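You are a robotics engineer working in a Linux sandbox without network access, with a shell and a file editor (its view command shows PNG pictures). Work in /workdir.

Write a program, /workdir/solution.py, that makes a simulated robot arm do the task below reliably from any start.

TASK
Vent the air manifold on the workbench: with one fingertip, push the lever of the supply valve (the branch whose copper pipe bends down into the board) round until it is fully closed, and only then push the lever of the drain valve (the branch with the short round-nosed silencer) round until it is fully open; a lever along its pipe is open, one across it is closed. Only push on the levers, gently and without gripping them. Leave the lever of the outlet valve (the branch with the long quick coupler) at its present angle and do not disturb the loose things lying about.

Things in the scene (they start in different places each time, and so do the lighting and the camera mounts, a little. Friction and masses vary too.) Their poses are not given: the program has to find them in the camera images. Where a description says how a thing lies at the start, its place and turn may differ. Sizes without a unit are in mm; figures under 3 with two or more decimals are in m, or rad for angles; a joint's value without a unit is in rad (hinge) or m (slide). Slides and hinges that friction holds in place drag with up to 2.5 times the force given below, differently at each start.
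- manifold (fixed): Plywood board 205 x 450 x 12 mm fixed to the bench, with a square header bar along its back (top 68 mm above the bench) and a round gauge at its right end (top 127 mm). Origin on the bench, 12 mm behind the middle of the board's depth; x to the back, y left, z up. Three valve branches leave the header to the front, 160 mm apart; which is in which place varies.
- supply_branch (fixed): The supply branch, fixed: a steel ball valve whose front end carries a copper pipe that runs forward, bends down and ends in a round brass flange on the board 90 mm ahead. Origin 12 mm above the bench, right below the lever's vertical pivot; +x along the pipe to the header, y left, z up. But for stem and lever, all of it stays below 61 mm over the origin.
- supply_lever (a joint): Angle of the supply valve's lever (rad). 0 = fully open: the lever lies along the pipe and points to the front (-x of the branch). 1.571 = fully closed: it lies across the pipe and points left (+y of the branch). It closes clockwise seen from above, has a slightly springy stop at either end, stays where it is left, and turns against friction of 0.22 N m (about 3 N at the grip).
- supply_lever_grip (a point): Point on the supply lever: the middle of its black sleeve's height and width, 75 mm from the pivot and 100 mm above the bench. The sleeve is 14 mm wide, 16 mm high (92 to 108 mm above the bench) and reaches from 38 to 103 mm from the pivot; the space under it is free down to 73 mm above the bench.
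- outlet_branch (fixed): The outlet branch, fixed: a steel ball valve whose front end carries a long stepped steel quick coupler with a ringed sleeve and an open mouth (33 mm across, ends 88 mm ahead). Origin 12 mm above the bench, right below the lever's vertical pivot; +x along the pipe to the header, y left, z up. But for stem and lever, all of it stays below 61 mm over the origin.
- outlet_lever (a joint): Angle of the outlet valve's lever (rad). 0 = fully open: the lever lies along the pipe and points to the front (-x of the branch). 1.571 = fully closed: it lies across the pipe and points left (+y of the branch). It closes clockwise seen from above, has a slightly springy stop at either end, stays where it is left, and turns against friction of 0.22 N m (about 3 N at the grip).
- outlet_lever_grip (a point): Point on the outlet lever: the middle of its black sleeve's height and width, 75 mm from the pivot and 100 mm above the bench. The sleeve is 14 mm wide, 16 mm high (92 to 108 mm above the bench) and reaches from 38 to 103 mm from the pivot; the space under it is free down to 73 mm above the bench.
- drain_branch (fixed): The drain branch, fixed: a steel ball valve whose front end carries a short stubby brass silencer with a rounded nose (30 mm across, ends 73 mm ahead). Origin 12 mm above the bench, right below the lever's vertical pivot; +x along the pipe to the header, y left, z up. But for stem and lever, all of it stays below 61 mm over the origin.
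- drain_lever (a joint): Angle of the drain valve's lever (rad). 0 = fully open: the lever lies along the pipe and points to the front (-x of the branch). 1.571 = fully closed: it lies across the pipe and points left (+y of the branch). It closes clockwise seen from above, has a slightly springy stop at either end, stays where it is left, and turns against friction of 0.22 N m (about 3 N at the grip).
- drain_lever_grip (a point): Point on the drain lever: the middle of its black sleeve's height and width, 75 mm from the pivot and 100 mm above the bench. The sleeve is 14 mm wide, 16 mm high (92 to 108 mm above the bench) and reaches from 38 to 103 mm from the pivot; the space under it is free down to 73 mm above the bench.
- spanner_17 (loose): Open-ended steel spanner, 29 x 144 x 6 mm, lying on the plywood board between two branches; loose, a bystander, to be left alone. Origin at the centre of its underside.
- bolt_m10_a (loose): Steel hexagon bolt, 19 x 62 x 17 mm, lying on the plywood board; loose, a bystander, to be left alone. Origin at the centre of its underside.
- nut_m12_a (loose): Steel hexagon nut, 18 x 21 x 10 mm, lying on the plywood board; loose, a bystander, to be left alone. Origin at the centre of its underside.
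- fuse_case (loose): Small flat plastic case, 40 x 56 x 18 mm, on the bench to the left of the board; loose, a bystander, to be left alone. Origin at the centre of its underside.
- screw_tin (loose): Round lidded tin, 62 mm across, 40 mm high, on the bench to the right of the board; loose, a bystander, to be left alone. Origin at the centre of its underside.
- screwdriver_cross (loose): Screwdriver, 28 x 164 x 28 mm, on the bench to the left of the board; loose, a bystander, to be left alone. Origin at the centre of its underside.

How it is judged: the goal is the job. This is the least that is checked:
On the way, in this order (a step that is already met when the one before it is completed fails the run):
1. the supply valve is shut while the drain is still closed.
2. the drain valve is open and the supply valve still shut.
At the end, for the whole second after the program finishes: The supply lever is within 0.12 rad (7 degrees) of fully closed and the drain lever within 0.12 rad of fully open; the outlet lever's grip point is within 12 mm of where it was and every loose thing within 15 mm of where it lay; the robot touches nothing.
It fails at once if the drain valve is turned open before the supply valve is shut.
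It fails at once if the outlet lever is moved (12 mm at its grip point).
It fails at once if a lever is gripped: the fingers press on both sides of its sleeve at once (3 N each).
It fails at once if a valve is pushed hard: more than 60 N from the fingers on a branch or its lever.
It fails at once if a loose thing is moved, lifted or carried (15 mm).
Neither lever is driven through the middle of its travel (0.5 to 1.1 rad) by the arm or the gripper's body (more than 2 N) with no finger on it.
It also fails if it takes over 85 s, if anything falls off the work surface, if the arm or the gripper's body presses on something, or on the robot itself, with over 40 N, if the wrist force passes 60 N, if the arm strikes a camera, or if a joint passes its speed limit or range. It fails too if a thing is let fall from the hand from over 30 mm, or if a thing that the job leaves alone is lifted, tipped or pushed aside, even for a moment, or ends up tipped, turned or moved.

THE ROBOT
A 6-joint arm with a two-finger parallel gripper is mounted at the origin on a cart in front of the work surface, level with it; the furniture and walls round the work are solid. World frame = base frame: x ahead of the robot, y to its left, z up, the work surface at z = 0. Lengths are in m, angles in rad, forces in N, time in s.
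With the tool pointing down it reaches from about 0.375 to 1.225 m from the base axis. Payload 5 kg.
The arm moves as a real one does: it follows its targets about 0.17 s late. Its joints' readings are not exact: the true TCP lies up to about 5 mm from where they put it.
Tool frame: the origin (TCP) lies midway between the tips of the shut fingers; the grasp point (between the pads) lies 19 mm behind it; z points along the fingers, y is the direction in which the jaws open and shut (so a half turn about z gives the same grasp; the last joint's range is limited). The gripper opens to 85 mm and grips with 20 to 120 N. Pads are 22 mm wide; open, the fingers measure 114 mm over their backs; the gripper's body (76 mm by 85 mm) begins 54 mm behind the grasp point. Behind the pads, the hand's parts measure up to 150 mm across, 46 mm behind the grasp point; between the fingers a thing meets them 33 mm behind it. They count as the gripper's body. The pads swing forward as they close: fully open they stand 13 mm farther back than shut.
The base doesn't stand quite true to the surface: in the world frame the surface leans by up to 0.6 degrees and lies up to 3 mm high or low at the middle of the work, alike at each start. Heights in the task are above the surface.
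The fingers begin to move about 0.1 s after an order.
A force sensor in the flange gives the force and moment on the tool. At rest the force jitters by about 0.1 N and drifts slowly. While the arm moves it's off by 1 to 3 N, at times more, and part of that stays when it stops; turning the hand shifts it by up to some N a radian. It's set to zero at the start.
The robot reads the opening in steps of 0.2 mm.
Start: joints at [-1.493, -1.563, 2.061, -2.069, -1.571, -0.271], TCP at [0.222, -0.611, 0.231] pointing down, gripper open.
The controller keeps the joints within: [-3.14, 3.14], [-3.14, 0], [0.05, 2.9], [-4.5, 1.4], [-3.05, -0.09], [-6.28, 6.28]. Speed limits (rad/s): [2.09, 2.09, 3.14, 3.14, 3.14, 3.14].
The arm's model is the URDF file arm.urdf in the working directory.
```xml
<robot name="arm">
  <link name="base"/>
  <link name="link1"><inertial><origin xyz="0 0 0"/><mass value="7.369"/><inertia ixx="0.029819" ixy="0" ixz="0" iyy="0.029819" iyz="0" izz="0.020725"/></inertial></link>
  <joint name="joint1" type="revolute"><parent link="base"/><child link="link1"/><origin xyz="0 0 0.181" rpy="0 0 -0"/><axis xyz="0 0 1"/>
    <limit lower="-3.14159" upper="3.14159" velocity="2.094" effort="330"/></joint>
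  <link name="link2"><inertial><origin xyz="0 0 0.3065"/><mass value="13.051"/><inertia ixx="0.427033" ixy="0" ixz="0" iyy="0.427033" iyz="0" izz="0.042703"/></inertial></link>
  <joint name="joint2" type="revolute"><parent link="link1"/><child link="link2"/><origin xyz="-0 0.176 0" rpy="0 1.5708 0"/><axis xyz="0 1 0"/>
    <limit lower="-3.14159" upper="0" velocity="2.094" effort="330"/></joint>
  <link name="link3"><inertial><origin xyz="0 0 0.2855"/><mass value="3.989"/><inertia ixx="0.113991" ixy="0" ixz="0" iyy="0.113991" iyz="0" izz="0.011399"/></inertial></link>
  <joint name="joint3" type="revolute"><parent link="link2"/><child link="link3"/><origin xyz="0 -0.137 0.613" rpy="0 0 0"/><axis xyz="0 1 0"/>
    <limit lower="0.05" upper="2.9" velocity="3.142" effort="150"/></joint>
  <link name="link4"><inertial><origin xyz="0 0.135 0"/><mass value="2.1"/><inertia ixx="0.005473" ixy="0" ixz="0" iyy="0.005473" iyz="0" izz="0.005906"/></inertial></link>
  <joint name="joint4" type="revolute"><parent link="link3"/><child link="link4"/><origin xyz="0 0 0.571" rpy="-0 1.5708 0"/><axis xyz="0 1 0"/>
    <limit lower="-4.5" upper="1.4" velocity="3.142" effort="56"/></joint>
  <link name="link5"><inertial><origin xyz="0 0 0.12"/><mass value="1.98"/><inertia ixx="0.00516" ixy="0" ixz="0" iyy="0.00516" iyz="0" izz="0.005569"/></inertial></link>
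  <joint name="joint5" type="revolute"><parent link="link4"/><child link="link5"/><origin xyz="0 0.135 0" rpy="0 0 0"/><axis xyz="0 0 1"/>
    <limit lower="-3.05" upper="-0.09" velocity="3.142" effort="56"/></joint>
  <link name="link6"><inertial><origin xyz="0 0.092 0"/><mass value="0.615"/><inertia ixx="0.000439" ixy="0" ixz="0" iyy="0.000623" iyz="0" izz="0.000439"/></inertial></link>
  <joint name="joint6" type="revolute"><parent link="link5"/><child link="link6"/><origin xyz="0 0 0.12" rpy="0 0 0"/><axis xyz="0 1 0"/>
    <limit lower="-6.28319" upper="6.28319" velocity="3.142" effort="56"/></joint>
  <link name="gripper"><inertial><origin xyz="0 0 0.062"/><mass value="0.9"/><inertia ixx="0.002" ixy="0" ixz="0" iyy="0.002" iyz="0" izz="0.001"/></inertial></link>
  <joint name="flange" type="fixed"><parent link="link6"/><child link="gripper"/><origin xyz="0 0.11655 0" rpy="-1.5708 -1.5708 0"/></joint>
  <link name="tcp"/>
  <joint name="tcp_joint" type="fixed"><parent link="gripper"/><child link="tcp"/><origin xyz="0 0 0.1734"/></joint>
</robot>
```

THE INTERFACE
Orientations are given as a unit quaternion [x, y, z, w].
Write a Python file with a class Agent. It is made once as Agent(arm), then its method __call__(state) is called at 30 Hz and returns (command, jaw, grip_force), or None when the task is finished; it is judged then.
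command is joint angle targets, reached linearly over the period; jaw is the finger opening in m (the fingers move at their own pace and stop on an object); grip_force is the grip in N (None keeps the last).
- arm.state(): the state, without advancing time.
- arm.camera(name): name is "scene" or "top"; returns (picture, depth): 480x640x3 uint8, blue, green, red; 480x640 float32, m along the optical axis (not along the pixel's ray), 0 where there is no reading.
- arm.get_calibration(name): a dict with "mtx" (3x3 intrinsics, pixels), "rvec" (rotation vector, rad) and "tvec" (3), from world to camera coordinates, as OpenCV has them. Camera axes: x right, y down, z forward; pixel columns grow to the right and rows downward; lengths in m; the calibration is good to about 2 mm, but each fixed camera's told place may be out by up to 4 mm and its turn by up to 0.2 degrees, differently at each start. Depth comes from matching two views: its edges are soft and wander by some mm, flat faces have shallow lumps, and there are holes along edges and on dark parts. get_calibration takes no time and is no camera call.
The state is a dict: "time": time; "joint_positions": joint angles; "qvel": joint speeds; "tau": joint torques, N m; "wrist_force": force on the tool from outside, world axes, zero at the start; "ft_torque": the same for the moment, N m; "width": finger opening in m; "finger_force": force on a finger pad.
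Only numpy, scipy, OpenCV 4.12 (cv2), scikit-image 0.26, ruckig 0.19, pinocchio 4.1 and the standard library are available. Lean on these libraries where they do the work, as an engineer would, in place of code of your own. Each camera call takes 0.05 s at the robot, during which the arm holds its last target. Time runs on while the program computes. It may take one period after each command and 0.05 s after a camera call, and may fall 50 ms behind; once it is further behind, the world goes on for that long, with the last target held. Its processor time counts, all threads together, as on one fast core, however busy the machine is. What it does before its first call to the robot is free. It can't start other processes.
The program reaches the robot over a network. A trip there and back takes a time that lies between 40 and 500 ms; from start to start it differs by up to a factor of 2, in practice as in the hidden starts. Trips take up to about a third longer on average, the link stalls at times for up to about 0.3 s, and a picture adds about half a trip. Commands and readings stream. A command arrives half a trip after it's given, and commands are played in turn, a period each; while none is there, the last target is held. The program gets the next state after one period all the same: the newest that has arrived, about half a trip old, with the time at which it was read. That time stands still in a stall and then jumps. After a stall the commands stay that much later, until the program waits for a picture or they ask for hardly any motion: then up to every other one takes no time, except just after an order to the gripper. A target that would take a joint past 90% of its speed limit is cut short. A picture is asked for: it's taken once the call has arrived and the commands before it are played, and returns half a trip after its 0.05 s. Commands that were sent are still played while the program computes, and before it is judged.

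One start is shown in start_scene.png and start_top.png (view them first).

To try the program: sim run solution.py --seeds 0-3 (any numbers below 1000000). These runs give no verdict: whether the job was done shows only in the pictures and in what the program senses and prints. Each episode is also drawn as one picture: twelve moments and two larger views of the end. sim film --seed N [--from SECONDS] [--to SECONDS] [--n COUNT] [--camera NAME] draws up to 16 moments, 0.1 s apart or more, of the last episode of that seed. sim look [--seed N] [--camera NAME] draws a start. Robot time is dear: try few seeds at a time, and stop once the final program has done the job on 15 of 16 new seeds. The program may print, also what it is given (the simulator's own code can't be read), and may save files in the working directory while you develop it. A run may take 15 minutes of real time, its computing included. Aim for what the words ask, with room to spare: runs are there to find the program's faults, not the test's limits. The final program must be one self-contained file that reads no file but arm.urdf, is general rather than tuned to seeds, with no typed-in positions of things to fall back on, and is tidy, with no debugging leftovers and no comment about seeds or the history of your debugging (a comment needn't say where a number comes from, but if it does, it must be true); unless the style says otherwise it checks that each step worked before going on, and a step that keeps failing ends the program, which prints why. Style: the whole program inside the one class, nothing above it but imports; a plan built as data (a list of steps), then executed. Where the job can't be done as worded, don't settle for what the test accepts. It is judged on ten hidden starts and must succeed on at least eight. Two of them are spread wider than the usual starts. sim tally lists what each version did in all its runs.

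View /workdir/start_scene.png

View /workdir/start_top.png

```bash
cd /workdir; ls -la; sim --help; nproc; python -V
```

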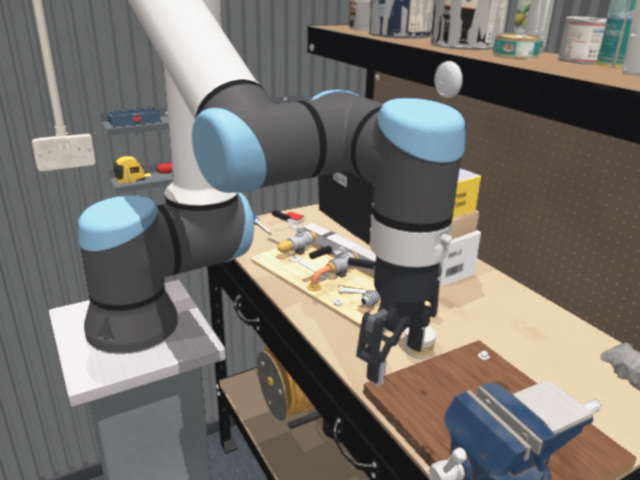

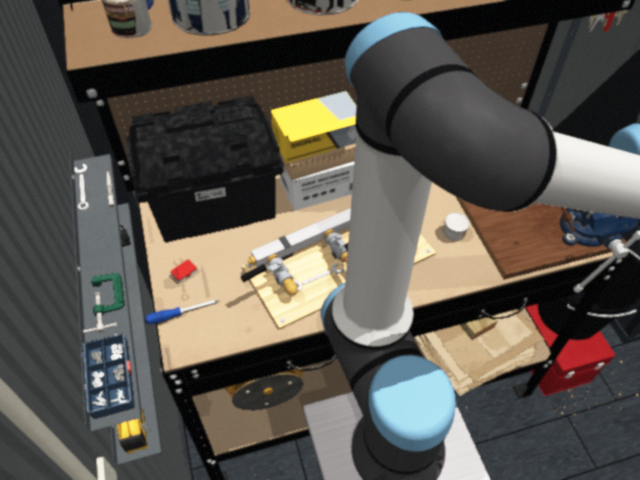

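```text
total 820
drwxr-xr-x  3 agent agent   4096 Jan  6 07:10 .
drwxr-xr-x 23 root  root    4096 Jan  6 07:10 ..
-rw-r--r--  1 agent agent   2861 Jan  1  1970 arm.urdf
drwxr-xr-x  2 agent agent   4096 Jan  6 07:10 pics
-rw-r--r--  1 agent agent 366112 Jan  1  1970 start_scene.png
-rw-r--r--  1 agent agent 450758 Jan  1  1970 start_top.png
usage: sim [-h] {run,look,film,tally} ...

positional arguments:
  {run,look,film,tally}

options:
  -h, --help            show this help message and exit
4
Python 3.13.15
```

```bash
cd /workdir; for c in run look film tally; do sim $c --help; done; ls pics; sim tally; python -c "import matplotlib; print(matplotlib.__version__)"; pip list 2>/dev/null
```

```text
usage: sim run [-h] [--seeds SEEDS] [--film] program

positional arguments:
  program

options:
  -h, --help     show this help message and exit
  --seeds SEEDS
  --film
usage: sim look [-h] [--seed SEED] [--camera CAMERA]

options:
  -h, --help       show this help message and exit
  --seed SEED
  --camera CAMERA
usage: sim film [-h] [--seed SEED] [--from START] [--to STOP] [--n N]
                [--camera CAMERA]

options:
  -h, --help       show this help message and exit
  --seed SEED
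  --from START
  --to STOP
  --n N
  --camera CAMERA
usage: sim tally [-h] [program]

positional arguments:
  program

options:
  -h, --help  show this help message and exit
no runs yet
Traceback (most recent call last):
  File "<string>", line 1, in <module>
    import matplotlib; print(matplotlib.__version__)
    ^^^^^^^^^^^^^^^^^
ModuleNotFoundError: No module named 'matplotlib'
```

```bash
cd /workdir; for s in 1 2 3 4; do sim look --seed $s; done; ls pics
```

```text
picture: /workdir/pics/look_1.png
picture: /workdir/pics/look_2.png
picture: /workdir/pics/look_3.png
picture: /workdir/pics/look_4.png
look_1.png
look_2.png
look_3.png
look_4.png
```

View /workdir/pics/look_1.png

View /workdir/pics/look_2.png

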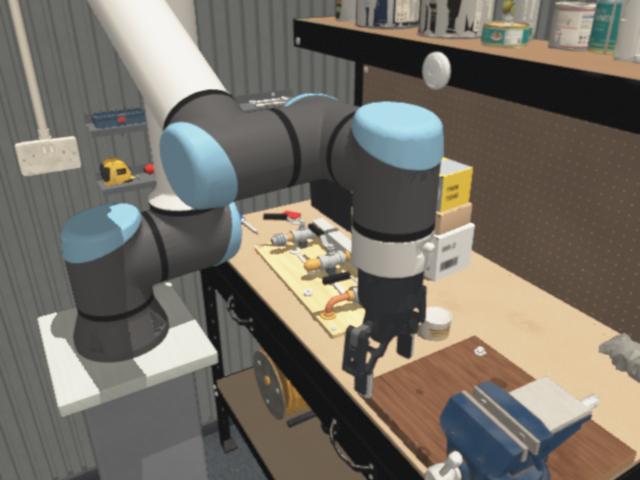

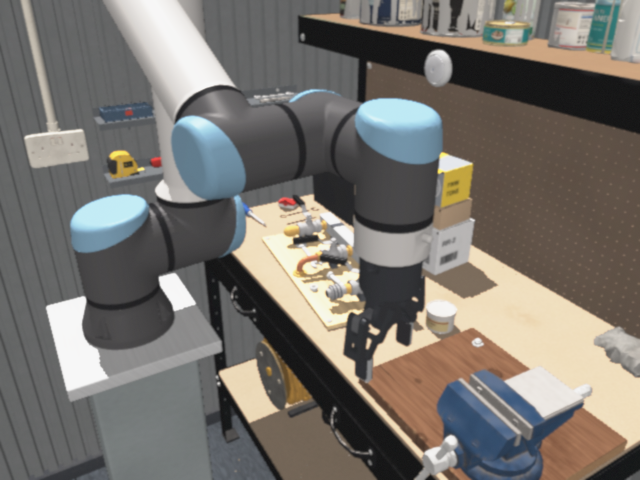

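```bash
cd /workdir; mkdir -p dev data; cat > dev/cap0.py <<'E'
import numpy as np, pickle, time
class Agent:
    def __init__(s, arm): s.arm=arm
    def __call__(s, st):
        d={'st':st}
        print(st)
        for n in ('scene','top'):
            d[n]=s.arm.camera(n)+(s.arm.get_calibration(n),)
            print(d[n][2], s.arm.state()['time'])
        pickle.dump(d,open('/workdir/data/start.pkl','wb'))
        return None
E
sim run dev/cap0.py --seeds 0; ls data pics
```

```text
seed 0: ran (1.92 s)
  peaks (forces smoothed over 0.04 s; joint_speed as a share of its limit): {'wrist_N': 0.04, 'joint_speed': 0.0}
  printed:
    {'time': 0.0, 'joint_positions': array([-1.49303017, -1.56331668,  2.06125782, -2.06878857, -1.57080007,
           -0.27107871]), 'qvel': array([ 0.00083178, -0.00030472, -0.00166159, -0.00015387, -0.00147028,
           -0.00011237]), 'tau': array([ 5.28865131e-01, -4.22044013e+01, -4.12640844e+01, -4.14793340e+00,
            8.91483533e-03,  1.57764887e-02]), 'wrist_force': array([0., 0., 0.]), 'ft_torque': array([-4.52563967e-05, -6.36771960e-04,  3.85189981e-04]), 'finger_force': 0.0, 'width': 0.085425}
    {'mtx': array([[556.90528194,   0.        , 323.05222986],
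           [  0.        , 556.90528194, 238.31565106],
           [  0.        ,   0.        ,   1.        ]]), 'rvec': array([ 1.97607733, -0.56449782,  0.30154906]), 'tvec': array([-0.40489433,  0.19868942,  1.20066569])} 0.2083
    {'mtx': array([[599.84304266,   0.        , 325.44198345],
           [  0.        , 599.84304266, 241.50727107],
           [  0.        ,   0.        ,   1.        ]]), 'rvec': array([ 1.59113474, -2.13540053,  0.73697123]), 'tvec': array([0.17364819, 0.42522257, 1.22995927])} 0.55
1 run
data:
start.pkl

pics:
look_1.png
look_2.png
look_3.png
look_4.png
```

```bash
cd /workdir; cat > dev/u.py <<'E'
import numpy as np, cv2, pickle
def cloud(img,dep,cal):
    K=cal['mtx'];R=cv2.Rodrigues(np.array(cal['rvec']))[0];t=np.array(cal['tvec']).ravel()
    v,u=np.mgrid[:480,:640]
    pc=np.stack([(u-K[0,2])/K[0,0]*dep,(v-K[1,2])/K[1,1]*dep,dep],-1)
    return (pc-t)@R
def campos(cal):
    R=cv2.Rodrigues(np.array(cal['rvec']))[0];return -R.T@np.array(cal['tvec']).ravel()
def ortho(P,C,x0,x1,y0,y1,res,zr=(-.05,.8),r=1):
    H=int((x1-x0)/res);W=int((y1-y0)/res)
    im=np.zeros((H,W,3),np.uint8);h=np.zeros((H,W,3),np.uint8)
    o=np.argsort(P[:,2]);P=P[o];C=C[o]
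    m=(P[:,2]>zr[0])&(P[:,2]<zr[1]);P=P[m];C=C[m]
    cm=cv2.applyColorMap(((P[:,2]-zr[0])/(zr[1]-zr[0])*255).astype(np.uint8)[:,None],cv2.COLORMAP_TURBO)[:,0]
    i=((x1-P[:,0])/res).astype(int);j=((y1-P[:,1])/res).astype(int)
    I=np.stack([i+a for a in range(r) for b in range(r)],1).ravel();J=np.stack([j+b for a in range(r) for b in range(r)],1).ravel()
    C=np.repeat(C,r*r,0);cm=np.repeat(cm,r*r,0)
    k=(I>=0)&(I<H)&(J>=0)&(J<W)
    im[I[k],J[k]]=C[k];h[I[k],J[k]]=cm[k]
    for a in (im,h):
        for x in np.arange(np.ceil(x0*10)/10,x1,.1): cv2.putText(a,'%.1f'%x,(0,int((x1-x)/res)+4),0,.4,(255,255,255))
        for y in np.arange(np.ceil(y0*10)/10,y1,.2 if res>.002 else .1): cv2.putText(a,'|%.1f'%y,(int((y1-y)/res),H-4),0,.4,(255,255,255))
    return im,h
E
cat > dev/v0.py <<'E'
from u import *
d=pickle.load(open('../data/start.pkl','rb'))
P=[];C=[]
for n in('scene','top'):
    print(campos(d[n][2]));p=cloud(*d[n]);m=d[n][1]>0;P.append(p[m]);C.append(d[n][0][m])
a,b=ortho(np.vstack(P),np.vstack(C),-.5,1.3,-1.2,1.0,.003,(-.05,1.0),2)
cv2.imwrite('../pics/o.png',np.hstack([a,b]))
cv2.imwrite('../pics/d.png',np.hstack([cv2.applyColorMap((d[n][1]*110).clip(0,255).astype(np.uint8),cv2.COLORMAP_TURBO) for n in('scene','top')]))
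E
cd dev; python v0.py
```

View /workdir/pics/o.png

View /workdir/pics/d.png

```text
[-0.13273771 -1.06087818  0.70847244]
[-0.34224211  0.29876523  1.23181874]
```

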